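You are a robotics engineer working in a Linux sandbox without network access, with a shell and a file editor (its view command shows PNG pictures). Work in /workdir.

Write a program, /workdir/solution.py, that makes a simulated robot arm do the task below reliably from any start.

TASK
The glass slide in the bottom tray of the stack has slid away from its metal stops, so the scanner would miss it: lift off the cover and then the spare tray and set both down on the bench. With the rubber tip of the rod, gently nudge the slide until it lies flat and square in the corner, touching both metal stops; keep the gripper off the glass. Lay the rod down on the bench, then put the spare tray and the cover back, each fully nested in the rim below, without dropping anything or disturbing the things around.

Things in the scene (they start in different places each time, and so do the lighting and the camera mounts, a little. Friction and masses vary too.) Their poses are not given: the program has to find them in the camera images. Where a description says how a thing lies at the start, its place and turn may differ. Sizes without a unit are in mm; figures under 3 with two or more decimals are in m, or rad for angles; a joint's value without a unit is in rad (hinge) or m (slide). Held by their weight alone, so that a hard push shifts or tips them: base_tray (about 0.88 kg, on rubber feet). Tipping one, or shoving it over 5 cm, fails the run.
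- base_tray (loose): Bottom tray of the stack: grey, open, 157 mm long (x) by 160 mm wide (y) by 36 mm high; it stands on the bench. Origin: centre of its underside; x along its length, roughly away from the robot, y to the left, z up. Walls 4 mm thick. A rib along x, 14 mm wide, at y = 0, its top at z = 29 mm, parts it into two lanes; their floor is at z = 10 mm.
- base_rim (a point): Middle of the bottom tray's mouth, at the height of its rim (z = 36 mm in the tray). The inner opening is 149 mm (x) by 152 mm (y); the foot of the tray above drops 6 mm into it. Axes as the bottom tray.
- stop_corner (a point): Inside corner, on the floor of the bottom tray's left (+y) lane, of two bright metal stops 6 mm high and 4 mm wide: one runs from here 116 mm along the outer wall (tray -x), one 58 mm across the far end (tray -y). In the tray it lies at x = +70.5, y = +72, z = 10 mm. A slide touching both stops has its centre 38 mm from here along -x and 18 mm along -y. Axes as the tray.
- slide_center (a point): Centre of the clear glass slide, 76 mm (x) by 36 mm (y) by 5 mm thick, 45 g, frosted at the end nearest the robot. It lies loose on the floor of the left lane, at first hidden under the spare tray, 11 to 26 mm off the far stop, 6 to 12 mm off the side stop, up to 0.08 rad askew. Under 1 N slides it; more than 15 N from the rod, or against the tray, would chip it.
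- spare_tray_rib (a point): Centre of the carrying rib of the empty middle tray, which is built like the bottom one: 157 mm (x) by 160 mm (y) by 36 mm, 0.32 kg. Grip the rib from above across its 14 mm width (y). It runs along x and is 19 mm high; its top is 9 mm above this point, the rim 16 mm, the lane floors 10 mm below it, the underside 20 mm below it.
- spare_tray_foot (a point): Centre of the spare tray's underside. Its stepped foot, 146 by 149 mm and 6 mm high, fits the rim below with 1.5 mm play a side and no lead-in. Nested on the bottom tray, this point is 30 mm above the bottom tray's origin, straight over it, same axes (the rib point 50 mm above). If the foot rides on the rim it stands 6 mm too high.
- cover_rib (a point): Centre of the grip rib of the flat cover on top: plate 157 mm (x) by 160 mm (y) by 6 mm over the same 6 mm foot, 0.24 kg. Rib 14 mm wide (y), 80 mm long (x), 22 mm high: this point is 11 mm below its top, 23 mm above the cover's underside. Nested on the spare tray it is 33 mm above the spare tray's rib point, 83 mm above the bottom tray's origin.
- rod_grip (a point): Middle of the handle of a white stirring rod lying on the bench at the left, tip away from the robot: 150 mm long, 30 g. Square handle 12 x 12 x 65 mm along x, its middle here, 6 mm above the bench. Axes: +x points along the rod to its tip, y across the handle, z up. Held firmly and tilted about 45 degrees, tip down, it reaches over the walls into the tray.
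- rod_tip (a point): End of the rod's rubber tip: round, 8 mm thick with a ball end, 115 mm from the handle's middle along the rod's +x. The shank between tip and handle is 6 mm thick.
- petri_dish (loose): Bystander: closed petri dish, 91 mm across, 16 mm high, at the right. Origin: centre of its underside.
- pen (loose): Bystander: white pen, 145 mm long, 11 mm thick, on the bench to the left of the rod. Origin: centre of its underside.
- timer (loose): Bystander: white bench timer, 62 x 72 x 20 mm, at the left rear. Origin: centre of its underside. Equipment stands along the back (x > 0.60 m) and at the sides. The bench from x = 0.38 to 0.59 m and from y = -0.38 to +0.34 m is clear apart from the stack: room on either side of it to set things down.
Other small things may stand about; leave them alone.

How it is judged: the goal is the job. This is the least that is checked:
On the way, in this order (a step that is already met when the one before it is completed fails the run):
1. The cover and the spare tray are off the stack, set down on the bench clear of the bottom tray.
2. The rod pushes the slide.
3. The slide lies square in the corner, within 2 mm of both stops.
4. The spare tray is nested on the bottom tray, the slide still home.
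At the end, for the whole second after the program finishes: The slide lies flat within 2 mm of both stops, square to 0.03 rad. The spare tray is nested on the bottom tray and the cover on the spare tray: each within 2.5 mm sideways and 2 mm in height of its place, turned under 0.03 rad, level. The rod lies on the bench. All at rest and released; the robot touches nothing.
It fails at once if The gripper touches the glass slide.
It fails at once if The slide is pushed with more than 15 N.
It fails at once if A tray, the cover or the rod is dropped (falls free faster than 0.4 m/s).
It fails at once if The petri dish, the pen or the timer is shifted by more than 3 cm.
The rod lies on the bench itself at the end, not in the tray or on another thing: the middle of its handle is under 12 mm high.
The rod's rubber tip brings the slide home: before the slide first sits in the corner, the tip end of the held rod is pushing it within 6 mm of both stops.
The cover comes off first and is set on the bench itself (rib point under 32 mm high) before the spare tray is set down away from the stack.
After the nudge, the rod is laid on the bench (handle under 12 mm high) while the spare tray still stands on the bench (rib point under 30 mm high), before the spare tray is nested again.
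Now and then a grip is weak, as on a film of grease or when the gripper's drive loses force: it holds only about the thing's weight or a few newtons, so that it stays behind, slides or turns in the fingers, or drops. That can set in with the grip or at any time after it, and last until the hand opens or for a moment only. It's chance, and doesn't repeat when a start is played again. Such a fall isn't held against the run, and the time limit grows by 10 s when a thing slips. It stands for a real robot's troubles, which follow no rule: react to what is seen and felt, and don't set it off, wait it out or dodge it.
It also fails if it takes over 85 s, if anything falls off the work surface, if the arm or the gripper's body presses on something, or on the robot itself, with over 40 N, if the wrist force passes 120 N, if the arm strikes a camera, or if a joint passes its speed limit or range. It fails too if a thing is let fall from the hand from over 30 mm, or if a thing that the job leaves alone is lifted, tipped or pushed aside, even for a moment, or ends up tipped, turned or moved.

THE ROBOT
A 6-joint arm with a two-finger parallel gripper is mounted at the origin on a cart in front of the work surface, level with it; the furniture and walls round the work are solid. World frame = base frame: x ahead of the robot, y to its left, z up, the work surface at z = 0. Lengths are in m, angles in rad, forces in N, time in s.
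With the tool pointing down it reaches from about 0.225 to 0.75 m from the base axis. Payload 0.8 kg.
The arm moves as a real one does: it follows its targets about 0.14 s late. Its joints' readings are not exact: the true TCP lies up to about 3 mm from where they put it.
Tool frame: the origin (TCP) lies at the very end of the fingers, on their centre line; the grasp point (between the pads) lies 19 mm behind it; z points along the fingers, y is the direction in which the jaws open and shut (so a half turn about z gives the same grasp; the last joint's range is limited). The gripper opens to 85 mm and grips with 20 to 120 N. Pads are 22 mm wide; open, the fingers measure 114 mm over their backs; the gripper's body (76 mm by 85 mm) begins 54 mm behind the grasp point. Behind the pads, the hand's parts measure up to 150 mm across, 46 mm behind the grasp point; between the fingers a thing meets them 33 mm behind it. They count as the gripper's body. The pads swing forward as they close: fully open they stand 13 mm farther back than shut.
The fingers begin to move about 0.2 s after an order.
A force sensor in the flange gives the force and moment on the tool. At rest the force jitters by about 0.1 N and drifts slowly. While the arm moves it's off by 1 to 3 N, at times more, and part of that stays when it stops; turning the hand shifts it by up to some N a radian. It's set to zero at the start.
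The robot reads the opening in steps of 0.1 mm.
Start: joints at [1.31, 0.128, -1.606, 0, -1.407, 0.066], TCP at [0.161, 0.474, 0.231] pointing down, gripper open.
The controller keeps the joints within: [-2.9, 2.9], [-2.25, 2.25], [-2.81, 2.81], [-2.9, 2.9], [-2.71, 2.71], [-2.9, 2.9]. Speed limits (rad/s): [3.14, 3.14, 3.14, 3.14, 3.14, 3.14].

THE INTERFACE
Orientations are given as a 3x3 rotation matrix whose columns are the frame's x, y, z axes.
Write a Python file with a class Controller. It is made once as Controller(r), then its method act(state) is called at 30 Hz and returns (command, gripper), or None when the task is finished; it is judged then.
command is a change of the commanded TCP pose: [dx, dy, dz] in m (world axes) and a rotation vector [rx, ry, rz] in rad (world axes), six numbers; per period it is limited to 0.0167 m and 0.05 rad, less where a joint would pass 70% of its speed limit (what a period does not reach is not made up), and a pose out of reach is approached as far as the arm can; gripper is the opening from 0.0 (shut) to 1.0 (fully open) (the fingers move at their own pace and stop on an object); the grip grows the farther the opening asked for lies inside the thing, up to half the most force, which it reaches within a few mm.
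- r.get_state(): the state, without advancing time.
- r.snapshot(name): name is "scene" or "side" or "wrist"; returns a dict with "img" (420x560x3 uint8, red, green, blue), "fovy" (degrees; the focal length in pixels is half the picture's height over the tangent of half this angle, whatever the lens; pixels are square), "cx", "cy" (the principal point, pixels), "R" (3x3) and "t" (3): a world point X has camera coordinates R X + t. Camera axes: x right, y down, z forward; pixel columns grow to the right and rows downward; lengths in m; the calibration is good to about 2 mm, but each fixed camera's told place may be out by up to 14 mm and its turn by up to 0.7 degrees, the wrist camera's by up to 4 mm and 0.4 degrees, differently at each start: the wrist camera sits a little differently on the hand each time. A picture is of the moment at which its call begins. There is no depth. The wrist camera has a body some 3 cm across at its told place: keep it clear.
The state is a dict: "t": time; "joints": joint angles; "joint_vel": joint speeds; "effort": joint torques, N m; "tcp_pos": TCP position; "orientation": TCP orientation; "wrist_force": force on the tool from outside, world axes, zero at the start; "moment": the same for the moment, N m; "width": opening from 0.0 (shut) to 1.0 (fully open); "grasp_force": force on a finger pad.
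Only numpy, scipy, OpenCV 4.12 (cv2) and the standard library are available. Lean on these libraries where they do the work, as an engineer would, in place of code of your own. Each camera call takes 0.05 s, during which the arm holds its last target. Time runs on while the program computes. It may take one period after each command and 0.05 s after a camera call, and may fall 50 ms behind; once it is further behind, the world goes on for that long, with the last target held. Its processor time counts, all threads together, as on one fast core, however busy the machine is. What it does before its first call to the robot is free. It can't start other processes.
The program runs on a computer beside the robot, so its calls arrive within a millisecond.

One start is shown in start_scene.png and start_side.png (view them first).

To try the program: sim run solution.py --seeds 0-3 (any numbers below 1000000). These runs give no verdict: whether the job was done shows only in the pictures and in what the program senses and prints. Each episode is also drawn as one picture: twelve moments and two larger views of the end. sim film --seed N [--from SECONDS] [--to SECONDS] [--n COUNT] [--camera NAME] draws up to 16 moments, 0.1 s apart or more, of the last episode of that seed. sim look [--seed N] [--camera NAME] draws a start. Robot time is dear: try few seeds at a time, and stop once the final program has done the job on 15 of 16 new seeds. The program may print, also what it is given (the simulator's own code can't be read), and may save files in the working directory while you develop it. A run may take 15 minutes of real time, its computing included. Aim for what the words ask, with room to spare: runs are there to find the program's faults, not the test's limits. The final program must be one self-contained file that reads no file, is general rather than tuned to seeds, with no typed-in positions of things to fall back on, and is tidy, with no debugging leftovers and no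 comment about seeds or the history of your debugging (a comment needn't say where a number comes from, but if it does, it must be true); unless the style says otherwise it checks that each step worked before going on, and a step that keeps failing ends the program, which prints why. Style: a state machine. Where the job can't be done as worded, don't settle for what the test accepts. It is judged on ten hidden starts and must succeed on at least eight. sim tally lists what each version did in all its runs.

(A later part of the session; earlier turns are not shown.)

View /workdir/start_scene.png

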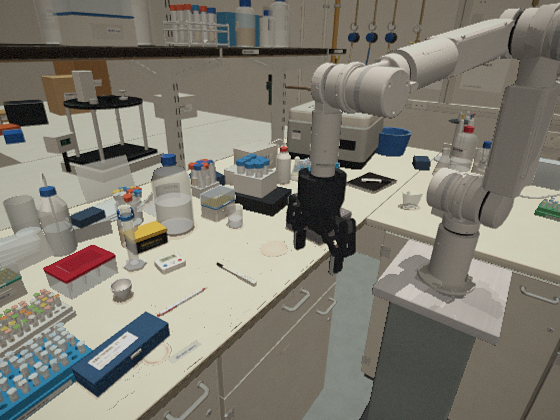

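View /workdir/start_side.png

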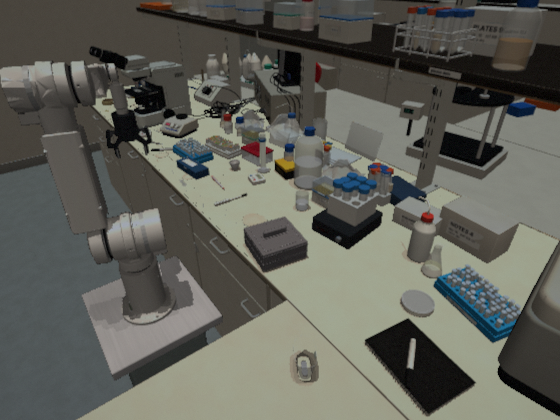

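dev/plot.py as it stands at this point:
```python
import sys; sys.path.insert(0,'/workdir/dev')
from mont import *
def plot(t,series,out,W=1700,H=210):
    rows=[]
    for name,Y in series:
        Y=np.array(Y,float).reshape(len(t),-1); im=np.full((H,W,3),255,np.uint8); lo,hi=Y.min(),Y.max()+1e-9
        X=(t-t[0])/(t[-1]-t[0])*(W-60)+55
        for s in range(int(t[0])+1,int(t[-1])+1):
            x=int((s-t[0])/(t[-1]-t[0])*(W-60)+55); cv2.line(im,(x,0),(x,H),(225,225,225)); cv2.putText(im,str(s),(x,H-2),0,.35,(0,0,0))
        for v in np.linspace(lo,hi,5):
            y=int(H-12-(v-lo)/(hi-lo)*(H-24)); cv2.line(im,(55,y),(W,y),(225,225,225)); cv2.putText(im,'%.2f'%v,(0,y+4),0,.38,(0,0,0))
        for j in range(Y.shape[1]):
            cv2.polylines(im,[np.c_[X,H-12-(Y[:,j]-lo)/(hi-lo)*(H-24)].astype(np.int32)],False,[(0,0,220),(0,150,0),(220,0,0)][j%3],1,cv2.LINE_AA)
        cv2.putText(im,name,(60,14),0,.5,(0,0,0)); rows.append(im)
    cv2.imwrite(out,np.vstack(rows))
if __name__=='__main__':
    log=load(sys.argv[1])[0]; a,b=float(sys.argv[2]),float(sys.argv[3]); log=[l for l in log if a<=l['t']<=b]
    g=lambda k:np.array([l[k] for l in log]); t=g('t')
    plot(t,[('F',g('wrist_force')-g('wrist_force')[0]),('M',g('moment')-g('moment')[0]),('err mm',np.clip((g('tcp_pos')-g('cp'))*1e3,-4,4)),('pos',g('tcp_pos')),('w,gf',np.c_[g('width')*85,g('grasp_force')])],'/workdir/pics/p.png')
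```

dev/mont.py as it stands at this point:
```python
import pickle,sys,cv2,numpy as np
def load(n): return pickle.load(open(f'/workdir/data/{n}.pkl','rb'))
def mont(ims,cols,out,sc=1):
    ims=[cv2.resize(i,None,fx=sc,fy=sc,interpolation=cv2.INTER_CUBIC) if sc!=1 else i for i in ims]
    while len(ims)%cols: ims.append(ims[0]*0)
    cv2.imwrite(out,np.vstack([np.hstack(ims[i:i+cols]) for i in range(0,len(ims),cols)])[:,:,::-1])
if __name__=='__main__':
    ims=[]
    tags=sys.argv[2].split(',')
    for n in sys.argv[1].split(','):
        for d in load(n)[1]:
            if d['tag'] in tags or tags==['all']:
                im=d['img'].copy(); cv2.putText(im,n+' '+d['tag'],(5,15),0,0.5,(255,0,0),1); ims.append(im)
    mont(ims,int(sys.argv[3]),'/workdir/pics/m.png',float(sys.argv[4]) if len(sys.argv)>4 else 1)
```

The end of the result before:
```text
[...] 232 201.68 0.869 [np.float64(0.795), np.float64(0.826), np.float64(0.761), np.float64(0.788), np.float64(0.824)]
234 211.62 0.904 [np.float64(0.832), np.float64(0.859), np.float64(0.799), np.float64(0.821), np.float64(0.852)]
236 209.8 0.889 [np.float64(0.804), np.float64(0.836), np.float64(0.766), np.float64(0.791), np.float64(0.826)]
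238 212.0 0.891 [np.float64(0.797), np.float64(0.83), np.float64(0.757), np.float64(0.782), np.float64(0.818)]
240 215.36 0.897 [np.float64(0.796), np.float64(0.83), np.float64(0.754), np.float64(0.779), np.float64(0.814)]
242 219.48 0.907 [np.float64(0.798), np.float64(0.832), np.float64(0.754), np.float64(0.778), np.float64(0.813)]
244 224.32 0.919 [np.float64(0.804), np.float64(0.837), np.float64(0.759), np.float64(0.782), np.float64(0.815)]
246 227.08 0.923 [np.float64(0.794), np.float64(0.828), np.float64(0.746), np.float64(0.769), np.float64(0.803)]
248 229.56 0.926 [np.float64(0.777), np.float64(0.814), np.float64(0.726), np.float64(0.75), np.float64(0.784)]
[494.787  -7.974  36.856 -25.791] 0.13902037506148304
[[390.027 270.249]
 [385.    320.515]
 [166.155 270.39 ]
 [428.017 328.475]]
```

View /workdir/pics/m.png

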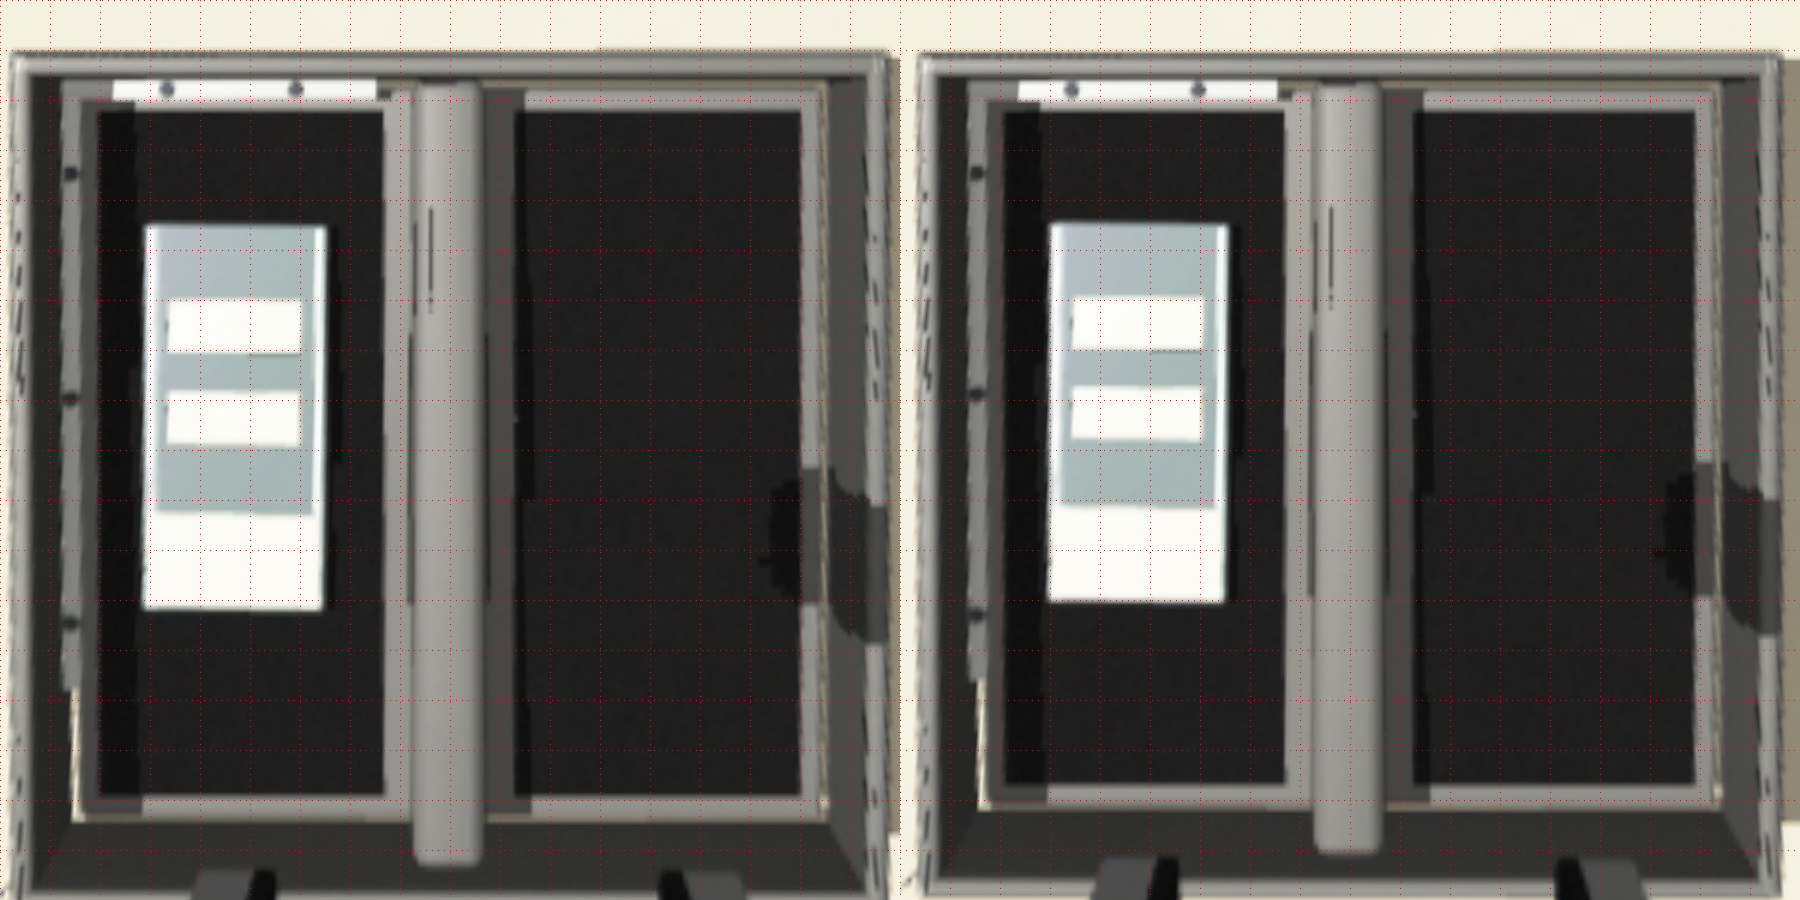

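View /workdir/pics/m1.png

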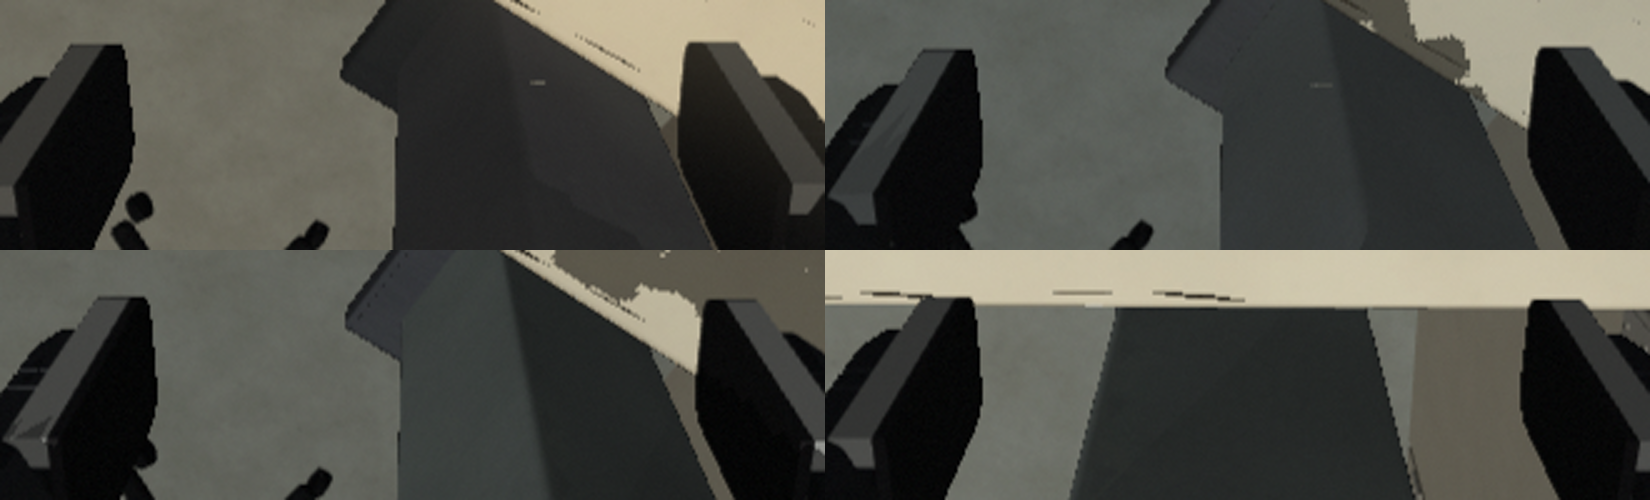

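```bash
cd /workdir; cat > solution.py <<'E'
"""Open a stack of trays, nudge the glass slide into its corner with a rod, close the stack.

Every pose comes from fitting edge models to pictures of the wrist camera; contacts are felt
with the wrist sensor.  The controller is a state machine: a state is a generator that yields
one arm command per period and returns the next state.  Poses are 4x4 matrices, lengths in m.
"""
from collections import Counter, deque, namedtuple
from dataclasses import dataclass
from enum import Enum, auto

import cv2
import numpy as np
from numpy.linalg import inv, norm
from scipy.optimize import least_squares
from scipy.spatial.transform import Rotation

RATE = 30.0
MAX_SETBACKS = 4                    # per thing, before the program gives up

# Trays and cover; their frames lie at the centre of the underside.
HALF_X, HALF_Y = 0.0785, 0.080
MOUTH_X, MOUTH_Y = 0.0745, 0.076
RIM_Z, FLOOR_Z, RIB_Z, RIB_HALF = 0.036, 0.010, 0.029, 0.007
COVER_Z, FOOT = 0.012, 0.006
NEST_RISE = RIM_Z - FOOT
MAT_X, MAT_Y = 0.0685, (0.013, 0.070)       # the black mats on the lane floors
SLIDE_X, SLIDE_Y, SLIDE_Z = 0.038, 0.018, 0.005
SLIDE_HOME = np.array([0.0705 - SLIDE_X, 0.072 - SLIDE_Y])

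# Rod; its frame lies in the middle of the handle.
HANDLE_X, HANDLE_R, SHANK_R, BALL_R = 0.0325, 0.006, 0.003, 0.004
SLEEVE_X, BALL_X = 0.090, 0.111
ROD_GRIP_X = 0.016                  # near the centre of mass
ROD_GRIP_TILT = np.radians(30)      # keeps the tip in the picture and the hand off the equipment
ROD_PUSH_TILT = np.radians(45)

# Hand and bench.
STROKE, PAD_HALF = 0.085, 0.011
RIB_OPENING, ROD_OPENING = 0.036, 0.027
FIRM_GRIP, EMPTY_WIDTH = 45.0, 0.005
TIP_LEVER = 0.26                    # from the wrist sensor down to the rod's tip
CLEAR_X, CLEAR_Y = (0.38, 0.59), (-0.38, 0.34)
BENCH_X = sum(CLEAR_X) / 2
LEFT_Y = CLEAR_Y[1] + 0.08          # the bench left of the clear area is viewed from here
TRAVEL_Z, SURVEY_Z = 0.105, 0.24
UP = np.array([0.0, 0.0, 1.0])


# ------------------------------------------------------------------------------- geometry

def frame(x=0.0, y=0.0, z=0.0, roll=0.0, pitch=0.0, yaw=0.0):
    """A pose, or an array of poses if arrays are given."""
    values = np.stack(np.broadcast_arrays(x, y, z, roll, pitch, yaw), -1).astype(float)
    rows = values.reshape(-1, 6)
    poses = np.tile(np.eye(4), (len(rows), 1, 1))
    poses[:, :3, :3] = Rotation.from_euler("xyz", rows[:, 3:]).as_matrix()
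    poses[:, :3, 3] = rows[:, :3]
    return poses.reshape(values.shape[:-1] + (4, 4))


def grid(**axes):
    """The poses for all combinations of the given coordinates."""
    mesh = np.meshgrid(*axes.values())
    return frame(**{name: m.ravel() for name, m in zip(axes, mesh)})


def span(half, step):
    count = round(half / step)
    return np.arange(-count, count + 1) * step


def apply(pose, points):
    return np.asarray(points) @ pose[:3, :3].T + pose[:3, 3]


def heading(pose):
    return np.arctan2(pose[1, 0], pose[0, 0])


def tilt(pose):
    return np.arccos(np.clip(pose[2, 2], -1, 1))


def raised(pose, height):
    return frame(z=height) @ pose


def level(pose, z):
    return frame(pose[0, 3], pose[1, 3], z, yaw=heading(pose))


def turn_between(a, b):
    return Rotation.from_matrix(b[:3, :3] @ a[:3, :3].T).as_rotvec()


def near(a, b, distance, angle):
    return norm(a[:3, 3] - b[:3, 3]) < distance and norm(turn_between(a, b)) < angle


def unit(vectors):
    return vectors / norm(vectors, axis=-1, keepdims=True)


DOWN = frame(roll=np.pi)            # fingers down, jaws along y, camera on the +x side


# ---------------------------------------------------------------------------- edge models
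# A model maps the eye's position in a thing's frame to the edges seen from there.  A cue weighs
# the step from an edge's inner to its outer side: (bluer inside, brighter inside, darker inside,
# the most that brightness may count).  The bench is yellower than the things, also in shadow.

Edge = namedtuple("Edge", "start end outward cue")
Samples = namedtuple("Samples", "points along outward cue edge")
GREY = (10.0, 2.0, 2.0, 0.6)
WHITE = (16.0, 3.5, 0.0, 1.0)
BRIGHT = (0.0, 1.6, 0.0, 9.0)
DARK = (0.0, 0.0, 1.6, 9.0)


def box_edges(eye, xs, ys, top, bottom, cue):
    """The rear, far, right and left outline of a box; a wall facing the eye ends at its bottom."""
    edges = []
    for x, sign in zip(xs, (-1, 1)):
        z = bottom if sign * (eye[0] - x) > 0 else top
        edges.append(Edge((x, ys[0], z), (x, ys[1], z), (sign, 0, 0), cue))
    for y, sign in zip(ys, (-1, 1)):
        z = bottom if sign * (eye[1] - y) > 0 else top
        edges.append(Edge((xs[0], y, z), (xs[1], y, z), (0, sign, 0), cue))
    return edges


def cover_model(eye):
    return box_edges(eye, (-HALF_X, HALF_X), (-HALF_Y, HALF_Y), COVER_Z, FOOT, GREY)


def tray_model(eye):
    """The outline and those edges of the mats that no wall, rib, stop or slide hides."""
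    def in_sight(edge):
        point = np.add(edge.start, edge.end) / 2 + 0.001 * np.array(edge.outward)
        ray = (eye - point) / (eye[2] - FLOOR_Z)
        at_rim, at_rib = point + ray * (RIM_Z - FLOOR_Z), point + ray * (RIB_Z - FLOOR_Z)
        return (abs(at_rim[0]) < MOUTH_X and abs(at_rim[1]) < MOUTH_Y
                and at_rib[1] * np.sign(point[1]) > RIB_HALF)

    right = box_edges(eye, (-MAT_X, MAT_X), (-MAT_Y[1], -MAT_Y[0]), FLOOR_Z, FLOOR_Z, DARK)
    left = box_edges(eye, (-MAT_X, MAT_X), MAT_Y, FLOOR_Z, FLOOR_Z, DARK)
    outline = box_edges(eye, (-HALF_X, HALF_X), (-HALF_Y, HALF_Y), RIM_Z, FOOT, GREY)
    return outline + list(filter(in_sight, right + left[::2]))


def slide_model(eye):
    """The rear and right edge, which face the black mat wherever the slide lies."""
    return box_edges(eye, (-SLIDE_X, SLIDE_X), (-SLIDE_Y, SLIDE_Y), SLIDE_Z, SLIDE_Z, BRIGHT)[::2]


def rod_model(eye):
    facing = unit(eye * (0, 1, 1))
    side, axis = np.cross(facing, (1, 0, 0)), np.array([1.0, 0.0, 0.0])
    edges = []
    for first, last, radius, cue in ((-HANDLE_X, HANDLE_X, HANDLE_R * abs(side).sum(), WHITE),
                                     (HANDLE_X, SLEEVE_X, SHANK_R, WHITE),
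                                     (SLEEVE_X, BALL_X, BALL_R, DARK)):
        edges += [Edge(axis * first + out * radius, axis * last + out * radius, out, cue)
                  for out in (side, -side)]
    collar = axis * SLEEVE_X + facing * (SHANK_R + BALL_R) / 2
    forward = unit(np.cross(side, eye - axis * BALL_X))
    tip = axis * BALL_X + forward * BALL_R
    return edges + [Edge(collar - side * 0.0015, collar + side * 0.0015, axis, BRIGHT),
                    Edge(tip - side * 0.0005, tip + side * 0.0005, forward, DARK)]


def sample_edges(edges, spacing):
    rows = []
    for index, (start, end, outward, cue) in enumerate(edges):
        line = np.subtract(end, start)
        for share in np.linspace(0.08, 0.92, max(3, round(norm(line) / spacing))):
            rows.append((start + share * line, unit(line), outward, cue, index))
    return Samples(*map(np.array, zip(*rows)))


def edge_strength(step, cue):
    """How well steps of (log brightness, tint) from outside to inside fit a cue; 1 is clear."""
    bluer, brighter, darker, cap = cue
    brightness = np.maximum(step[..., 0] * brighter, -step[..., 0] * darker)
    return np.maximum(step[..., 1] * bluer, np.minimum(brightness, cap))


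# --------------------------------------------------------------------------------- vision

def linear_tones(knee=178.0):
    """A table that undoes the camera's compression of highlights."""
    value, room = np.arange(256.0), 255.0 - knee
    bright = knee + room * np.arctanh(np.clip((value - knee) / room, 0, 0.98))
    return np.where(value > knee, bright, value).astype(np.float32)


class View:
    """A wrist picture with its geometry; `layers` holds log brightness, tint and brightness."""
    TONES = linear_tones()

    def __init__(self, shot, eye_shift, opening):
        rgb = cv2.LUT(np.ascontiguousarray(shot["img"]), self.TONES)
        brightness = cv2.transform(rgb, np.full((1, 3), 1 / 3))
        tint = np.log((rgb[..., 2] + 6) / (rgb[..., 0] + 6))
        self.layers = cv2.merge([np.log(brightness + 8), tint, brightness])
        self.size = np.array(brightness.shape[::-1])
        self.focal = self.size[1] / 2 / np.tan(np.radians(shot["fovy"]) / 2)
        self.centre = np.array([shot["cx"], shot["cy"]])
        self.rotation = np.array(shot["R"])
        self.eye = -self.rotation.T @ np.array(shot["t"]) + eye_shift
        lens = np.array([[self.focal, 0, shot["cx"]], [0, self.focal, shot["cy"]], [0, 0, 1]])
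        self.matrix = lens @ self.rotation @ np.c_[np.eye(3), -self.eye]
        self.opening = opening
        self.rod_pixels = None

    def project(self, points):
        scaled = points @ self.matrix[:, :3].T + self.matrix[:, 3]
        return scaled[..., :2] / scaled[..., 2:]

    def read(self, pixels):
        return cv2.remap(self.layers, pixels.astype(np.float32), None, cv2.INTER_LINEAR,
                         borderMode=cv2.BORDER_REPLICATE)

    def hide_rod(self, rod):
        self.rod_pixels = self.project(apply(rod, (BALL_X + 2 * BALL_R, 0, 0)))

    def shows(self, pixels):
        """Whether pixels lie in the picture, clear of the hand and of a rod that it holds."""
        column, row = pixels[..., 0], pixels[..., 1]
        beside_hand = abs(column - self.centre[0]) - self.focal * (0.12 + 3.4 * self.opening)
        clear = ((column > 3) & (column < self.size[0] - 4) & (row > 3) & (row < self.size[1] - 4)
                 & (row < self.centre[1] + 0.14 * self.focal + 0.55 * np.maximum(beside_hand, 0)))
        if self.rod_pixels is not None:
            clear &= (abs(column - self.rod_pixels[0]) > 14) | (row < self.rod_pixels[1])
        return clear

    def samples(self, model, pose, spacing):
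        return sample_edges(model(apply(inv(pose), self.eye)), spacing)

    def score(self, model, poses, gap):
        """Rate many poses by the contrast `gap` to either side of each of the model's edges."""
        samples = self.samples(model, poses[len(poses) // 2], 0.016)
        count = len(samples.points)
        probes = np.vstack([samples.points - gap * samples.outward,
                            samples.points + gap * samples.outward])
        probes = np.c_[probes, np.ones(2 * count)].T.astype(np.float32)
        members = np.eye(samples.edge[-1] + 1, dtype=np.float32)[samples.edge]
        scores = []
        for batch in np.array_split(poses, len(poses) // 1000 + 1):
            scaled = (self.matrix @ batch).astype(np.float32) @ probes
            pixels = cv2.merge([scaled[:, 0] / scaled[:, 2], scaled[:, 1] / scaled[:, 2]])
            values, seen = self.read(pixels), self.shows(pixels[:, :count])
            strength = edge_strength(values[:, :count] - values[:, count:],
                                     samples.cue.T.astype(np.float32))
            evidence = np.where(seen, np.clip(strength, 0, 1), np.float32(0.3))
            scores.append(np.log(0.15 + evidence @ members / members.sum(0)).mean(1))
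        return np.concatenate(scores)

    def trace(self, model, pose, reach):
        """Find each visible model point's edge within `reach` pixels, to a part of a pixel."""
        samples = self.samples(model, pose, 0.004)
        pixels = self.project(apply(pose, samples.points))
        along = unit(self.project(apply(pose, samples.points + 1e-4 * samples.along)) - pixels)
        outward = self.project(apply(pose, samples.points + 1e-4 * samples.outward)) - pixels
        normal = unit(outward - along * (outward * along).sum(1, keepdims=True))
        offsets = span(reach + 1, 0.25)
        lines = pixels[:, None] + offsets[:, None] * normal[:, None]
        profile = sum(self.read(lines + k * along[:, None]) for k in (-1, 0, 1)) / 3
        step, offsets = profile[:, :-8] - profile[:, 8:], offsets[4:-4]
        strength = edge_strength(step, samples.cue.T[..., None])
        rank = (strength + 0.1 * abs(step[..., 0])) * (1 - 0.4 * (offsets / reach) ** 2)
        rows, best = np.arange(len(pixels)), rank.argmax(1)
        slope = (profile[:, 3:-5, 2] - profile[:, 5:-3, 2])
        slope *= abs(offsets - offsets[best, None]) < 1.6
        weight = np.maximum(slope * np.sign(slope[rows, abs(slope).argmax(1), None]), 0) + 1e-9
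        found = pixels + normal * ((weight @ offsets) / weight.sum(1))[:, None]
        seen = self.shows(pixels)
        return samples.points[seen], found[seen], normal[seen], strength[rows, best][seen] > 0.35


Fit = namedtuple("Fit", "pose support")
FLAT = ("x", "y", "yaw")
LEVEL = FLAT + ("z",)
FREE = LEVEL + ("roll", "pitch")


def fit(views, model, pose, free, reaches=(7, 3, 2)):
    """Refine a pose; its support is the share of the visible model points that lie on an edge."""
    for reach in reaches:
        traces = [view.trace(model, pose, reach) for view in views]
        sharp = np.concatenate([trace[3] for trace in traces])
        if sharp.sum() < 12:
            return Fit(pose, 0.0)

        def misses(change):
            trial = pose @ frame(**dict(zip(free, change)))
            return np.concatenate([((view.project(apply(trial, points)) - found) * normal).sum(1)
                                   for view, (points, found, normal, _) in zip(views, traces)])

        scales = [0.001 if name in ("x", "y", "z") else 0.01 for name in free]
        result = least_squares(lambda change: misses(change)[sharp], np.zeros(len(free)),
                               loss="cauchy", f_scale=0.2 * reach, x_scale=scales, ftol=1e-3)
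        support = np.mean(sharp & (abs(misses(result.x)) < 1.2))
        pose = pose @ frame(**dict(zip(free, result.x)))
    return Fit(pose, support)


def search(views, model, poses, free, gap=0.003, tries=1, accept=lambda pose: True):
    """The best supported fit that starts from one of the best of `poses`, or None."""
    scores = sum(view.score(model, poses, gap) for view in views)
    best = Fit(None, 0.55)
    for _ in range(tries):
        start = poses[scores.argmax()]
        scores[abs(poses - start)[:, :3, 3].max(1) < 0.008] = -np.inf
        result = fit(views, model, start, free)
        if result.support > best.support and accept(result.pose):
            best = result
    return best.pose


def find_near(view, model, guess, free):
    """Find a tray or the cover within about a centimetre of a guess."""
    nearby = grid(x=span(0.012, 0.003), y=span(0.012, 0.003), z=span(0.006, 0.006),
                  yaw=span(0.06, 0.03))
    return search([view], model, guess @ nearby, free)


def is_closed_plate(view, pose):
    """Tells the cover from an open tray, whose lanes are black."""
    lanes = grid(x=span(0.05, 0.01), y=(-0.055, -0.04, -0.025, 0.025, 0.04, 0.055), z=COVER_Z)
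    brightness = view.read(view.project(apply(pose, lanes[:, :3, 3]))[None])[0, :, 2]
    return np.mean(brightness < 0.15 * np.percentile(view.layers[::4, ::4, 2], 85)) < 0.15


def find_slide(view, tray):
    """The slide's pose in the bottom tray's frame, or None."""
    lane = grid(x=np.arange(-0.010, SLIDE_HOME[0] + 0.003, 0.002),
                y=np.arange(0.034, SLIDE_HOME[1] + 0.003, 0.002), z=FLOOR_Z, yaw=span(0.2, 0.04))
    slide = search([view], slide_model, tray @ lane, FLAT, gap=0.002, tries=2)
    return None if slide is None else inv(tray) @ slide


def slide_gaps(slide):
    """The widest gap to the far stop and to the side stop."""
    return SLIDE_HOME - slide[:2, 3] + abs(heading(slide)) * np.array([SLIDE_Y, SLIDE_X])


def rod_guesses(view, centre, reach, heights, yaws):
    """Poses about `centre` whose handle falls on something narrow and whiter than beside it."""
    spots = grid(x=centre[0] + span(reach, 0.003), y=centre[1] + span(reach, 0.002), z=heights)
    whiteness = cv2.blur(view.layers[..., 0] + 3 * view.layers[..., 1], (3, 3))
    ridges = cv2.morphologyEx(whiteness, cv2.MORPH_TOPHAT, np.ones((25, 25)))
    ridges = cv2.erode(ridges, np.ones((3, 3)))
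    pixels = view.project(spots[:, :3, 3])
    seen = view.shows(pixels)
    columns, rows = pixels[seen].round().astype(int).T
    spots = spots[seen][ridges[rows, columns] > 0.15]
    return (spots[:, None] @ grid(yaw=yaws)).reshape(-1, 4, 4)


def finger_offset(view, tool):
    """How far along the tool's y the open jaws' middle appears; None if they are not seen."""
    def pads(eye):
        half = view.opening / 2
        return [Edge((-0.008, sign * half, -0.013), (0.004, sign * half, -0.013),
                     (0, -sign, 0), DARK) for sign in (-1, 1)]

    points, found, _, _ = view.trace(pads, tool, 16, masked=False)
    shifts = (found - view.project(apply(tool, points)))[:, 0].reshape(2, -1)
    if np.ptp(shifts, axis=1).max() > 3:
        return None
    depth = (apply(tool, points.mean(0)) - view.eye) @ view.rotation[2]
    return shifts.mean() * depth / view.focal


# ------------------------------------------------------------------------------------ arm

class Setback(Exception):
    """A step did not work."""


class Arm:
    """Motion primitives, as generators of commands, and the senses of the hand."""

    def __init__(self, robot):
        self.robot = robot
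        self.forces = deque(maxlen=8)
        self.sense(robot.get_state())
        self.aim = self.pose
        self.opening = STROKE
        self.holding = False
        self.eye_shift = np.zeros(3)        # correction of the camera's place, in tool axes

    def sense(self, state):
        self.time = state["t"]
        self.pose = np.eye(4)
        self.pose[:3, :3], self.pose[:3, 3] = state["orientation"], state["tcp_pos"]
        self.force, self.moment = np.array(state["wrist_force"]), np.array(state["moment"])
        self.width, self.grip = state["width"] * STROKE, state["grasp_force"]
        self.forces.append(self.force)

    def look(self):
        self.sense(self.robot.get_state())
        return View(self.robot.snapshot("wrist"), self.pose[:3, :3] @ self.eye_shift, self.width)

    def step(self, goal):
        command = np.r_[goal[:3, 3] - self.aim[:3, 3], turn_between(self.aim, goal)]
        self.aim = goal
        yield command
        if self.holding and self.width < EMPTY_WIDTH:
            self.holding = False
            raise Setback("it slipped out of the fingers")

    def settle(self):
        """Wait for rest and take the pose reached as the start of the next move."""
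        still = 0
        for _ in range(int(RATE)):
            before = self.pose
            yield from self.step(self.aim)
            still = still + 1 if near(before, self.pose, 0.00015, 0.001) else 0
            if still == 2:
                break
        self.aim = self.pose

    def move(self, *goals, speed=0.42, acceleration=2.5, turn_rate=1.2):
        """Pass through the goals with rounded corners and stop at the last; give way to a bump."""
        start, legs, end, last_duration = self.aim, [], 0.0, 0.0
        for source, goal in zip((start,) + goals, goals):
            shift, turn = goal[:3, 3] - source[:3, 3], turn_between(source, goal)
            duration = max(1.5 * norm(shift) / speed, np.sqrt(6 * norm(shift) / acceleration),
                           1.5 * norm(turn) / turn_rate, np.sqrt(norm(turn)), 0.1)
            begin = end - 0.35 * min(duration, last_duration)
            legs.append((begin, duration, shift, turn))
            end, last_duration = begin + duration, duration
        for tick in range(1, int(end * RATE) + 2):
            pose = start.copy()
            for begin, duration, shift, turn in legs:
                share = np.clip((tick / RATE - begin) / duration, 0, 1)
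                share *= share * (3 - 2 * share)
                pose[:3, 3] += share * shift
                pose[:3, :3] = Rotation.from_rotvec(share * turn).as_matrix() @ pose[:3, :3]
            yield from self.step(pose)
            if tick > len(self.forces) and norm(self.force - self.forces[0]) > 18:
                yield from self.retreat(start)
                raise Setback("the hand bumped into something")
        yield from self.settle()

    def retreat(self, towards):
        """Take back what the arm still lags, and a little more."""
        goal = self.pose.copy()
        goal[:3, 3] += 0.004 * unit(towards[:3, 3] - goal[:3, 3] + 1e-6 * UP)
        while not near(self.aim, goal, 1e-4, 1e-3):
            shift, turn = goal[:3, 3] - self.aim[:3, 3], turn_between(self.aim, goal)
            share = 1 / max(1, norm(shift) / 0.014, norm(turn) / 0.04)
            pose = self.aim.copy()
            pose[:3, 3] += share * shift
            pose[:3, :3] = Rotation.from_rotvec(share * turn).as_matrix() @ pose[:3, :3]
            yield from self.step(pose)
        yield from self.settle()

    def travel(self, goal, height=TRAVEL_Z):
        """Go to a pose by way of at least the given height."""
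        over = [raised(pose, height - pose[2, 3]) for pose in (self.aim, goal)]
        route = [pose for pose, end in zip(over, (self.aim, goal)) if end[2, 3] < height - 0.005]
        yield from self.move(*route, goal)

    def feel(self, direction, distance, speed, force, moment=np.inf):
        """Creep along a direction until it resists; return the change of (force, moment) or None.

        `speed` may be a function of the distance covered."""
        base_force, base_moment = np.mean(list(self.forces)[-3:], 0), self.moment
        covered = 0.0
        while covered < distance:
            stride = (speed(covered) if callable(speed) else speed) / RATE
            covered += stride
            yield from self.step(frame(*direction * stride) @ self.aim)
            change = self.force - base_force, self.moment - base_moment
            if -change[0] @ direction > force or norm(change[1]) > moment:
                lag = (self.pose[:3, 3] - self.aim[:3, 3]) @ direction
                yield from self.step(frame(*direction * lag) @ self.aim)
                return change
        return None

    def grasp(self):
        """Shut the fingers and make sure that they hold something firmly."""
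        self.opening = 0.0
        firm = 0
        for _ in range(int(0.9 * RATE)):
            yield from self.step(self.aim)
            firm = firm + 1 if self.grip > FIRM_GRIP and self.width > EMPTY_WIDTH else 0
            if firm == 3:
                self.holding = True
                return
        raise Setback("the grip is weak" if self.width > EMPTY_WIDTH else "the fingers missed it")

    def release(self, opening):
        self.holding, self.opening = False, opening
        for _ in range(int(RATE)):
            if self.width > opening - 0.005:
                break
            yield from self.step(self.aim)


# ---------------------------------------------------------------------------------- task

class Place(Enum):
    STACK = auto()                  # nested in the rim below
    BENCH = auto()                  # flat on the bench, clear of the stack
    ASTRAY = auto()                 # anywhere else


@dataclass(eq=False)
class Plate:
    """The cover or the spare tray."""
    name: str
    model: callable
    top: float                      # height of its outline
    grip_z: float                   # height of the fingertips when they hold its rib
    stack_z: float                  # height of its underside when nested
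    side: int                       # +1 if it is parked left of the stack, -1 if right
    pose: np.ndarray = None
    place: Place = Place.STACK


class State(Enum):
    SURVEY = auto()
    CHOOSE = auto()
    MEASURE_SEAT = auto()
    GRIP_PLATE = auto()
    CARRY_PLATE = auto()
    SET_PLATE_DOWN = auto()
    CHECK_PLATE = auto()
    SEARCH_PLATE = auto()
    FIND_ROD = auto()
    GRIP_ROD = auto()
    INSPECT_SLIDE = auto()
    PUSH_SLIDE = auto()
    LAY_ROD = auto()
    CHECK_ROD = auto()
    SEARCH_ROD = auto()
    RECOVER = auto()
    DONE = auto()
    FAILED = auto()


class Push(Enum):
    """The value is the rod's heading in the tray.  Beside the slide it has to lie along the lane;
    behind it, it lies across the tray, since its handle would hang out over the bench's edge."""
    TO_SIDE_STOP = 0.0
    TO_FAR_STOP = np.radians(80)


class Controller:
    def __init__(self, r):
        self.arm = Arm(r)
        self.cover = Plate("cover", cover_model, COVER_Z, COVER_Z + 0.0045, 2 * NEST_RISE, +1)
        self.spare = Plate("spare tray", tray_model, RIM_Z, FLOOR_Z + 0.0045, NEST_RISE, -1)
        self.plate = None           # the plate being moved; None during work with the rod
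        self.destination = None     # its Place
        self.target = None          # the pose at which it is to be set down
        self.held = None            # pose of the held thing in the tool frame
        self.base = None            # pose of the bottom tray
        self.slide = None           # pose of the slide in the bottom tray
        self.slide_home = False
        self.push = Push.TO_SIDE_STOP
        self.pushes = 0
        self.rod = None
        self.rod_rest = None        # where the rod was found
        self.rod_on_bench = True
        self.setbacks = Counter()
        self.state = State.SURVEY
        self.commands = self.run()

    def act(self, state):
        self.arm.sense(state)
        command = next(self.commands, None)
        return None if command is None else (command, self.arm.opening / STROKE)

    def run(self):
        while self.state not in (State.DONE, State.FAILED):
            try:
                self.state = yield from getattr(self, self.state.name.lower())()
            except Setback as setback:
                self.state = self.note(setback)
        if self.state is State.DONE:
            print(f"{self.arm.time:.1f} s: done")

    def note(self, setback):
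        thing = "stack" if self.base is None else self.plate.name if self.plate else "rod"
        self.setbacks[thing] += 1
        print(f"{self.arm.time:.1f} s: {self.state.name}, {thing}: {setback}")
        if self.setbacks[thing] > MAX_SETBACKS:
            print(f"giving up: the work on the {thing} keeps failing")
            return State.FAILED
        return State.RECOVER

    # Planning

    def survey(self):
        """Find the stack, and correct the camera's place by the fingers and the stack's height."""
        arm = self.arm
        offset = finger_offset(arm.look(), arm.pose)
        yield from arm.move(frame(BENCH_X - 0.01, 0, SURVEY_Z + 0.02 * self.setbacks["stack"]) @ DOWN)
        if offset is not None:
            arm.eye_shift[1] -= offset
        view = arm.look()
        guesses = grid(x=BENCH_X + span(0.05, 0.005), y=span(0.14, 0.005), z=self.cover.stack_z,
                       yaw=span(0.6, 0.06))
        cover = search([view], cover_model, guesses, LEVEL, gap=0.004, tries=2)
        if cover is None or abs(cover[2, 3] - self.cover.stack_z) > 0.012:
            raise Setback("it is not to be seen")
        arm.eye_shift[2] += cover[2, 3] - self.cover.stack_z
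        self.base = level(cover, 0)
        for plate in (self.cover, self.spare):
            plate.pose = level(cover, plate.stack_z)
        return State.CHOOSE

    def choose(self):
        """Pick the next piece of work from where the things now are."""
        yield from ()
        if not self.slide_home:
            for plate in (self.cover, self.spare):
                if plate.place is not Place.BENCH:
                    return self.park(plate)
        if not self.slide_home or not self.rod_on_bench:
            self.plate = None
            return State.FIND_ROD if self.rod is None else State.GRIP_ROD
        for plate in (self.spare, self.cover):
            if plate.place is Place.ASTRAY:
                return self.park(plate)
            if plate.place is Place.BENCH:
                self.plate, self.destination = plate, Place.STACK
                return State.MEASURE_SEAT
        return State.DONE

    def park(self, plate):
        y = np.clip(self.base[1, 3] + plate.side * 0.215,
                    CLEAR_Y[0] + HALF_Y + 0.01, CLEAR_Y[1] - HALF_Y - 0.01)
        self.plate, self.destination, self.target = plate, Place.BENCH, frame(BENCH_X, y)
        return State.GRIP_PLATE

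    def recover(self):
        """Put down what is still held, get clear, and look for the thing again."""
        arm = self.arm
        if self.base is None:
            return State.SURVEY
        if arm.holding and self.plate is None:
            return State.LAY_ROD
        if arm.holding:
            yield from arm.feel(-UP, arm.pose[2, 3], 0.025, 4.0)
        lost = arm.pose @ self.held if self.held is not None else None
        self.held = None
        yield from arm.release(RIB_OPENING if self.plate else ROD_OPENING)
        yield from arm.move(raised(arm.aim, 0.04))
        if self.plate:
            self.plate.pose = self.plate.pose if lost is None else lost
            return State.SEARCH_PLATE
        self.rod = self.rod if lost is None else lost
        return State.FIND_ROD if self.rod is None else State.SEARCH_ROD

    # Cover and spare tray

    def measure(self, name, model, guess, top, approach=True):
        """Measure a tray or the cover from close above, as it would be seen in the hand."""
        goal = guess @ frame(-0.003, 0, top + 0.05) @ DOWN
        if not near(self.arm.pose, goal, 0.01, 0.05):
            yield from (self.arm.travel if approach else self.arm.move)(goal)
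        view = self.arm.look()
        pose = find_near(view, model, guess, FREE)
        if pose is None:
            raise Setback(f"the {name} is not where it was expected")
        return view, pose

    def measure_seat(self):
        """Measure the rim that is to take the plate; in the bottom tray, check the slide too."""
        if self.plate is self.cover:
            _, seat = yield from self.measure("spare tray", tray_model, self.spare.pose, RIM_Z)
        else:
            view, seat = yield from self.measure("bottom tray", tray_model, self.base, RIM_Z)
            self.base = level(seat, 0)
            slide = find_slide(view, seat)
            if slide is None:
                raise Setback("the slide is not to be seen")
            if slide_gaps(slide).max() > 0.0016:
                print(f"{self.arm.time:.1f} s: the slide is off its stops again")
                self.slide_home, self.push = False, Push.TO_SIDE_STOP
                return State.CHOOSE
        self.target = seat @ frame(z=NEST_RISE)
        return State.GRIP_PLATE

    def grip_plate(self):
        arm, plate = self.arm, self.plate
        arm.opening = RIB_OPENING
        _, pose = yield from self.measure(plate.name, plate.model, plate.pose, plate.top)
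        rest_z = {Place.STACK: plate.stack_z, Place.BENCH: 0.0}.get(plate.place)
        plate.pose = pose if rest_z is None else level(pose, rest_z)
        yield from arm.move(plate.pose @ frame(z=plate.grip_z) @ DOWN, speed=0.15, acceleration=1)
        yield from arm.grasp()
        self.held = inv(arm.pose) @ plate.pose
        return State.CARRY_PLATE

    def watch_plate(self):
        """Measure the plate in the hand; tell whether it has moved there."""
        arm, before = self.arm, self.held
        view = arm.look()
        rib = frame(z=self.plate.grip_z + 0.008)
        slips = grid(x=span(0.008, 0.002), z=np.arange(-0.016, 0.007, 0.002), pitch=span(0.5, 0.04))
        pose = search([view], self.plate.model, arm.pose @ before @ rib @ slips @ inv(rib), FREE)
        if pose is None:
            raise Setback("it is not to be seen in the hand")
        self.held = inv(arm.pose) @ pose
        return not near(before, self.held, 0.005, 0.04)

    def carry_plate(self):
        """Lift the plate just clear of the stack and bring it over its target."""
        arm, plate = self.arm, self.plate
        height = max(plate.stack_z + FOOT + 0.016, plate.pose[2, 3] + 0.016)
        if plate.place is Place.ASTRAY:
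            height = max(height, plate.pose[2, 3] + HALF_Y * np.sin(tilt(plate.pose)) + 0.016)
            lifted = raised(arm.aim, height - plate.pose[2, 3])
            yield from arm.move(lifted, level(plate.pose, height) @ inv(self.held), speed=0.15)
        else:
            yield from arm.move(raised(arm.aim, height - plate.pose[2, 3]), acceleration=1)
        if self.watch_plate() or arm.grip < FIRM_GRIP:
            if plate.place is not Place.ASTRAY:
                yield from arm.move(raised(plate.pose, FOOT + 0.004) @ inv(self.held), speed=0.15)
            raise Setback("it is sliding in the fingers")
        over = raised(self.target, height - self.target[2, 3])
        low = raised(self.target, 0.016 if self.destination is Place.BENCH else FOOT + 0.012)
        yield from arm.move(over @ inv(self.held), low @ inv(self.held), speed=0.32, acceleration=1.5)
        return State.SET_PLATE_DOWN

    def set_plate_down(self):
        """Lower the plate by feel; if its foot rides on the rim, shift it away from that side."""
        arm = self.arm
        before = self.held
        self.watch_plate()
        nesting = self.destination is Place.STACK
        if near(before, self.held, 0.001, 0.01):
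            self.held = before
        target, clearance = self.target, FOOT + 0.003 if nesting else 0.006
        for attempt in range(5):
            yield from arm.move(raised(target, clearance) @ inv(self.held), acceleration=1)
            contact = yield from arm.feel(-UP, clearance + 0.008, 0.018, 4.0)
            height = (inv(target) @ arm.pose @ self.held)[2, 3]
            if contact is None:
                raise Setback("nothing was felt beneath it")
            if not nesting or height < FOOT / 2:
                yield from arm.release(RIB_OPENING)
                self.plate.pose, self.held = arm.pose @ self.held, None
                return State.CHECK_PLATE
            riding_side = unit(np.cross(UP, contact[1]) + 1e-9)
            target = frame(*-riding_side * 0.0012) @ target
            print(f"{arm.time:.1f} s: the {self.plate.name} rides on the rim, shifting it")
            yield from arm.move(raised(arm.aim, 0.002))
            self.watch_plate()
        raise Setback("its foot does not find the rim's mouth")

    def check_plate(self):
        plate = self.plate
        _, pose = yield from self.measure(plate.name, plate.model, level(plate.pose, self.target[2, 3]),
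                                          plate.top, approach=False)
        self.update_plate(pose)
        if plate.place is not self.destination:
            raise Setback("it does not lie as it should")
        return State.CHOOSE

    def update_plate(self, pose):
        plate = self.plate
        seat = self.base if plate is self.spare else self.spare.pose
        flat, apart = tilt(pose) < 0.03, abs(pose[1, 3] - self.base[1, 3])
        if flat and abs(pose[2, 3] - plate.stack_z) < 0.003 and near(
                level(pose, 0), level(seat, 0), 0.005, 0.03):
            plate.pose, plate.place = level(pose, plate.stack_z), Place.STACK
        elif flat and abs(pose[2, 3]) < 0.005 and apart > 0.195 and abs(heading(pose)) < 0.12:
            plate.pose, plate.place = level(pose, 0), Place.BENCH
        else:
            plate.pose, plate.place = pose, Place.ASTRAY

    def search_plate(self):
        """Find a plate that got away: on the bench, on the stack, or leaning from one to the other."""
        arm, plate = self.arm, self.plate
        x, y = plate.pose[:2, 3]
        yield from arm.travel(frame(x - 0.02, y, SURVEY_Z, yaw=heading(plate.pose)) @ DOWN, 0.13)
        view = arm.look()
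        leans = np.radians(np.arange(7, 43, 7))
        attitudes = np.concatenate([
            grid(z=(0, plate.stack_z + FOOT / 2)),
            frame(z=MOUTH_Y * np.sin(leans), roll=-plate.side * leans)])
        spots = grid(x=x + span(0.03, 0.006), y=y + span(0.08, 0.005),
                     yaw=heading(plate.pose) + span(0.3, 0.06))

        def plausible(pose):
            if plate is self.cover:
                return is_closed_plate(view, pose)
            return not near(pose, self.base, 0.02, 0.15)

        pose = search([view], plate.model, (spots[:, None] @ attitudes).reshape(-1, 4, 4), FREE,
                      gap=0.004, tries=6, accept=plausible)
        if pose is None:
            raise Setback("it is not to be found")
        _, pose = yield from self.measure(plate.name, plate.model, pose, plate.top, approach=False)
        self.update_plate(pose)
        return State.CHOOSE

    # Rod and slide

    def find_rod(self):
        arm = self.arm
        arm.opening = ROD_OPENING
        height = SURVEY_Z + 0.03 * self.setbacks["rod"]
        yield from arm.travel(frame(BENCH_X, LEFT_Y, height) @ frame(pitch=-0.2) @ DOWN)
        view = arm.look()
        guesses = rod_guesses(view, (BENCH_X, LEFT_Y), 0.13, HANDLE_R, span(1.2, 0.04))
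        rod = search([view], rod_model, guesses, FLAT, gap=0.002, tries=3) if len(guesses) else None
        if rod is None:
            raise Setback("it is not to be seen")
        self.rod = self.rod_rest = rod
        return State.GRIP_ROD

    def rod_grasp(self, rod):
        """The tool pose whose pads' lowest corner is level with the handle's underside."""
        rise = np.arcsin(rod[2, 0])
        lean = np.clip(ROD_GRIP_TILT - rise, 0.2, ROD_GRIP_TILT)
        z = PAD_HALF * np.sin(lean) - HANDLE_R
        upright = frame(*rod[:3, 3], pitch=-rise, yaw=heading(rod))
        return upright @ frame(ROD_GRIP_X, 0, z, pitch=-lean) @ DOWN

    def measure_rod(self, guess):
        nearby = grid(x=span(0.008, 0.002), y=span(0.008, 0.001), yaw=span(0.08, 0.02))
        return search([self.arm.look()], rod_model, guess @ nearby, FLAT, gap=0.002)

    def grip_rod(self):
        arm = self.arm
        arm.opening = ROD_OPENING
        yield from arm.travel(raised(self.rod_grasp(self.rod), 0.045))
        rod = self.measure_rod(self.rod)
        if rod is None:
            raise Setback("it is not where it was expected")
        self.rod, grasp = rod, self.rod_grasp(rod)
        if self.near_glass(grasp):
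            raise Setback("its handle lies too near the glass to be gripped")
        yield from arm.move(raised(grasp, 0.005), speed=0.15, acceleration=1)
        if (yield from arm.feel(-UP, 0.010, 0.015, 3.0)):
            yield from arm.move(raised(arm.aim, 0.0008))
        yield from arm.grasp()
        self.held, self.rod_on_bench = inv(arm.pose) @ rod, False
        seen = self.measure_rod(rod)
        if seen is None:
            raise Setback("it is not to be seen in the hand")
        self.held = inv(arm.pose) @ seen
        yield from arm.move(raised(arm.aim, 0.06))
        self.watch_rod(arm.look())
        return State.LAY_ROD if self.slide_home else State.INSPECT_SLIDE

    def near_glass(self, tool):
        if self.slide is None:
            return False
        x, y, z = (inv(self.base @ self.slide) @ tool)[:3, 3]
        return abs(x) < SLIDE_X + 0.025 and abs(y) < SLIDE_Y + 0.035 and z < SLIDE_Z + 0.016

    def watch_rod(self, view):
        """Make sure that the rod still sits in the fingers as it was gripped."""
        rod = self.arm.pose @ self.held
        seen = fit([view], rod_model, rod, FLAT, reaches=(4, 2))
        shift = collar_shift(view, rod)
        if shift is None or abs(shift) > 2.0 or self.arm.grip < FIRM_GRIP:
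            raise Setback("it has moved in the fingers")

    def tool_for_ball(self, ball):
        """The tool pose that puts the tip's ball at a point of the bottom tray for this push."""
        rod = self.base @ frame(*ball, pitch=ROD_PUSH_TILT, yaw=self.push.value) @ frame(-BALL_X)
        return rod @ inv(self.held)

    def stroke(self):
        """Where the ball starts this push, its direction, and how far the slide has to go."""
        far_gap, side_gap = SLIDE_HOME - self.slide[:2, 3]
        if self.push is Push.TO_SIDE_STOP:
            edge = apply(self.slide, (0.004, -SLIDE_Y, 0))
            clearance = min(0.004, (edge[1] - RIB_HALF) / 2 - BALL_R)
            start = edge + (0, -BALL_R - clearance, BALL_R)
            return start, np.array([0.0, 1.0, 0.0]), clearance + side_gap
        edge = apply(self.slide, (-SLIDE_X, -0.006, 0))      # off centre, to hold it to the side stop
        return edge + (-BALL_R - 0.004, 0, BALL_R), unit(np.array([1.0, 0.06, 0.0])), 0.004 + far_gap

    def inspect_slide(self):
        """Hover with the rod as it is to push, measure the slide, and choose the next push."""
        arm = self.arm
        x = 0.025 if self.push is Push.TO_SIDE_STOP else -0.040
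        y = 0.014 if self.push is Push.TO_SIDE_STOP else 0.060
        if self.slide is not None and self.push is Push.TO_FAR_STOP:
            x = self.slide[0, 3] - SLIDE_X - 0.014
        hover = self.tool_for_ball((x, y, RIM_Z + 0.025))
        yield from arm.move(raised(arm.aim, max(0, self.rod_clearance())), hover)
        view = arm.look()
        self.watch_rod(view)
        view.hide_rod(arm.pose @ self.held)
        tray = find_near(view, tray_model, self.base, LEVEL)
        slide = None if tray is None else find_slide(view, tray)
        if slide is None:
            raise Setback("the slide is not to be seen")
        self.base, self.slide = level(tray, 0), slide
        far_gap, side_gap = slide_gaps(slide)
        if max(far_gap, side_gap) < 0.001:
            self.slide_home = True
            return State.LAY_ROD
        needed = Push.TO_SIDE_STOP if side_gap > (0.002 if far_gap > 0.002 else 0.001) else Push.TO_FAR_STOP
        if needed is not self.push:
            self.push = needed
            return State.INSPECT_SLIDE
        return State.PUSH_SLIDE

    def rod_clearance(self):
        """How far the held rod has to rise to pass over the trays and the cover."""
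        ends = apply(self.arm.aim @ self.held, [(-HANDLE_X, 0, 0), (BALL_X, 0, 0)])
        return RIM_Z + 0.025 - ends[:, 2].min()

    def push_slide(self):
        """Feel for the lane's floor beside the slide, then push until the stop is felt."""
        arm = self.arm
        self.pushes += 1
        if self.pushes > 7:
            raise Setback("the slide does not stay in its corner")
        start, direction, distance = self.stroke()
        direction = self.base[:3, :3] @ direction
        yield from arm.move(self.tool_for_ball(start + 0.012 * UP), self.tool_for_ball(start + 0.006 * UP),
                            speed=0.15, acceleration=1.2)
        if not (yield from arm.feel(-UP, 0.014, 0.012, 1.5, moment=0.07)):
            raise Setback("the lane's floor was not felt")
        yield from arm.move(raised(arm.aim, 0.0012))
        yield from arm.feel(direction, distance + 0.004,
                            lambda covered: 0.02 if covered < distance - 0.002 else 0.007,
                            3.0, moment=1.2 * TIP_LEVER)
        self.slide = frame(*(self.base[:3, :3].T @ direction) * (distance - 0.004)) @ self.slide
        backed = frame(*-0.003 * direction) @ arm.aim
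        yield from arm.move(backed, raised(backed, 0.012), stop=False)
        self.push = Push.TO_FAR_STOP
        return State.INSPECT_SLIDE

    def lay_rod(self):
        """Lay the rod where it was found."""
        arm = self.arm
        rest = self.rod_rest @ inv(self.held)
        yield from arm.move(raised(arm.aim, max(0, self.rod_clearance())), raised(rest, 0.055))
        yield from arm.move(raised(rest, 0.006), speed=0.15, acceleration=1)
        if not (yield from arm.feel(-UP, 0.016, 0.018, 3.0)):
            raise Setback("the bench was not felt")
        yield from arm.release(ROD_OPENING)
        self.rod, self.held = level(arm.pose @ self.held, HANDLE_R), None
        return State.CHECK_ROD

    def check_rod(self):
        yield from self.arm.move(raised(self.arm.aim, 0.08))
        rod = self.measure_rod(self.rod)
        if rod is None:
            raise Setback("it does not lie where it was put")
        self.rod, self.rod_on_bench = rod, True
        return State.CHOOSE

    def search_rod(self):
        raise Setback("not implemented")
        yield
E
python3 - <<'E'
import re
s=open('/workdir/solution.py').read()
s=s.replace('def trace(self, model, pose, reach):','def trace(self, model, pose, reach, masked=True):').replace("        seen = self.shows(pixels)\n        return samples","        seen = self.shows(pixels) | (not masked)\n        return samples")
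open('/workdir/solution.py','w').write(s)
E
cat > dev/off.py <<'E'
import sys,time; sys.path.insert(0,'/workdir/dev'); sys.path.insert(0,'/workdir')
from mont import *; from solution import *
import solution as S_
np.set_printoptions(precision=2,suppress=True,linewidth=200)
def V(d,shift=np.zeros(3)): return View(d,np.array(d['st']['orientation'])@d.get('shift',shift),d['st']['width']*.085)
def TP(d):
    T=np.eye(4); T[:3,:3]=d['st']['orientation']; T[:3,3]=d['st']['tcp_pos']; return T
def P(T): return None if T is None else np.r_[T[:3,3]*1e3,np.degrees(Rotation.from_matrix(T[:3,:3]).as_euler('xyz'))]
def draw(d,v,model,pose,im=None):
    im=cv2.resize(d['img'],None,fx=2,fy=2,interpolation=cv2.INTER_CUBIC) if im is None else im
    if pose is None: return im
    p,f,n,sh=v.trace(model,pose,2); q=v.project(apply(pose,p)); r=((q-f)*n).sum(1)
    for a,b,c in zip(q,r,sh): cv2.circle(im,tuple(((a*2+.5)*16).astype(int)),24,(0,255,0) if c and abs(b)<1.2 else (255,0,0),-1,cv2.LINE_AA,4)
    return im
def edge_res(v,model,pose):
    s=v.samples(model,pose,.004); seen=v.shows(v.project(apply(pose,s.points))); e=s.edge[seen]
    p,f,n,sh=v.trace(model,pose,3); r=((f-v.project(apply(pose,p)))*n).sum(1)
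    return np.array([np.median(r[(e==i)&sh]) if ((e==i)&sh).any() else np.nan for i in range(s.edge.max()+1)])
E
cat > dev/t1.py <<'E'
from off import *
for n in ['p1_0','p1_1','p1_2','p2_0']:
    for d in load(n)[1]:
        if d['cam']!='wrist': continue
        v=V(d); t=time.process_time()
        if d['tag'] in('rod','rod0','stack'): print(n,d['tag'],'finger',finger_offset(v,TP(d)))
        if d['tag'] in('rod','rod0','rodnear'):
            g=rod_guesses(v,(BENCH_X,LEFT_Y),.13,HANDLE_R,span(1.2,.04)); r=search([v],rod_model,g,FLAT,gap=.002,tries=3)
            print('  rod',len(g),P(r),time.process_time()-t, r is not None and (fit([v],rod_model,r,FLAT).support,edge_res(v,rod_model,r)))
        if d['tag']=='stack':
            g=grid(x=BENCH_X+span(.05,.005),y=span(.14,.005),z=.06,yaw=span(.6,.06)); r=search([v],cover_model,g,LEVEL,gap=.004,tries=2)
            print('  stack',len(g),P(r),time.process_time()-t,fit([v],cover_model,r,FREE).support)
S={d['tag']:d for d in load('p2_0')[1]}
b=frame(.4942,-.008,0,yaw=-.0257); ims=[]
for tag,m,g in [('cover_grip',cover_model,raised(b,.06)),('cover_lift',cover_model,raised(b,.08)),('cover_down',cover_model,frame(.485,.197)),('cover_set',cover_model,frame(.485,.197)),('spare',tray_model,raised(b,.03)),('spare_grip',tray_model,raised(b,.03)),('spare_lift',tray_model,raised(b,.05)),('spare_down',tray_model,frame(.485,-.213)),('spare_set',tray_model,frame(.485,-.213)),('base',tray_model,b),('slide',tray_model,b),('slide2',tray_model,b),('after2',tray_model,b)]:
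    d=S[tag]; v=V(d); t=time.process_time(); r=find_near(v,m,g,FREE); dt=time.process_time()-t
    print(tag,P(r),'%.3f'%dt,r is not None and (round(fit([v],m,r,FREE).support,2),edge_res(v,m,r)), P(inv(TP(d)@DOWN)@r))
    im=draw(d,v,m,r)
    if tag in('base','slide','slide2','after2'):
        sl=find_slide(v,r); print('    slide',P(sl),sl is not None and slide_gaps(sl)*1e3)
        if sl is not None: draw(d,v,slide_model,r@sl,im)
    if tag in('cover_lift','spare_lift','slide','after2'): ims.append(im)
mont(ims,2,'/workdir/pics/m.png',.8)
E
cd dev; OMP_NUM_THREADS=1 python3 t1.py
```

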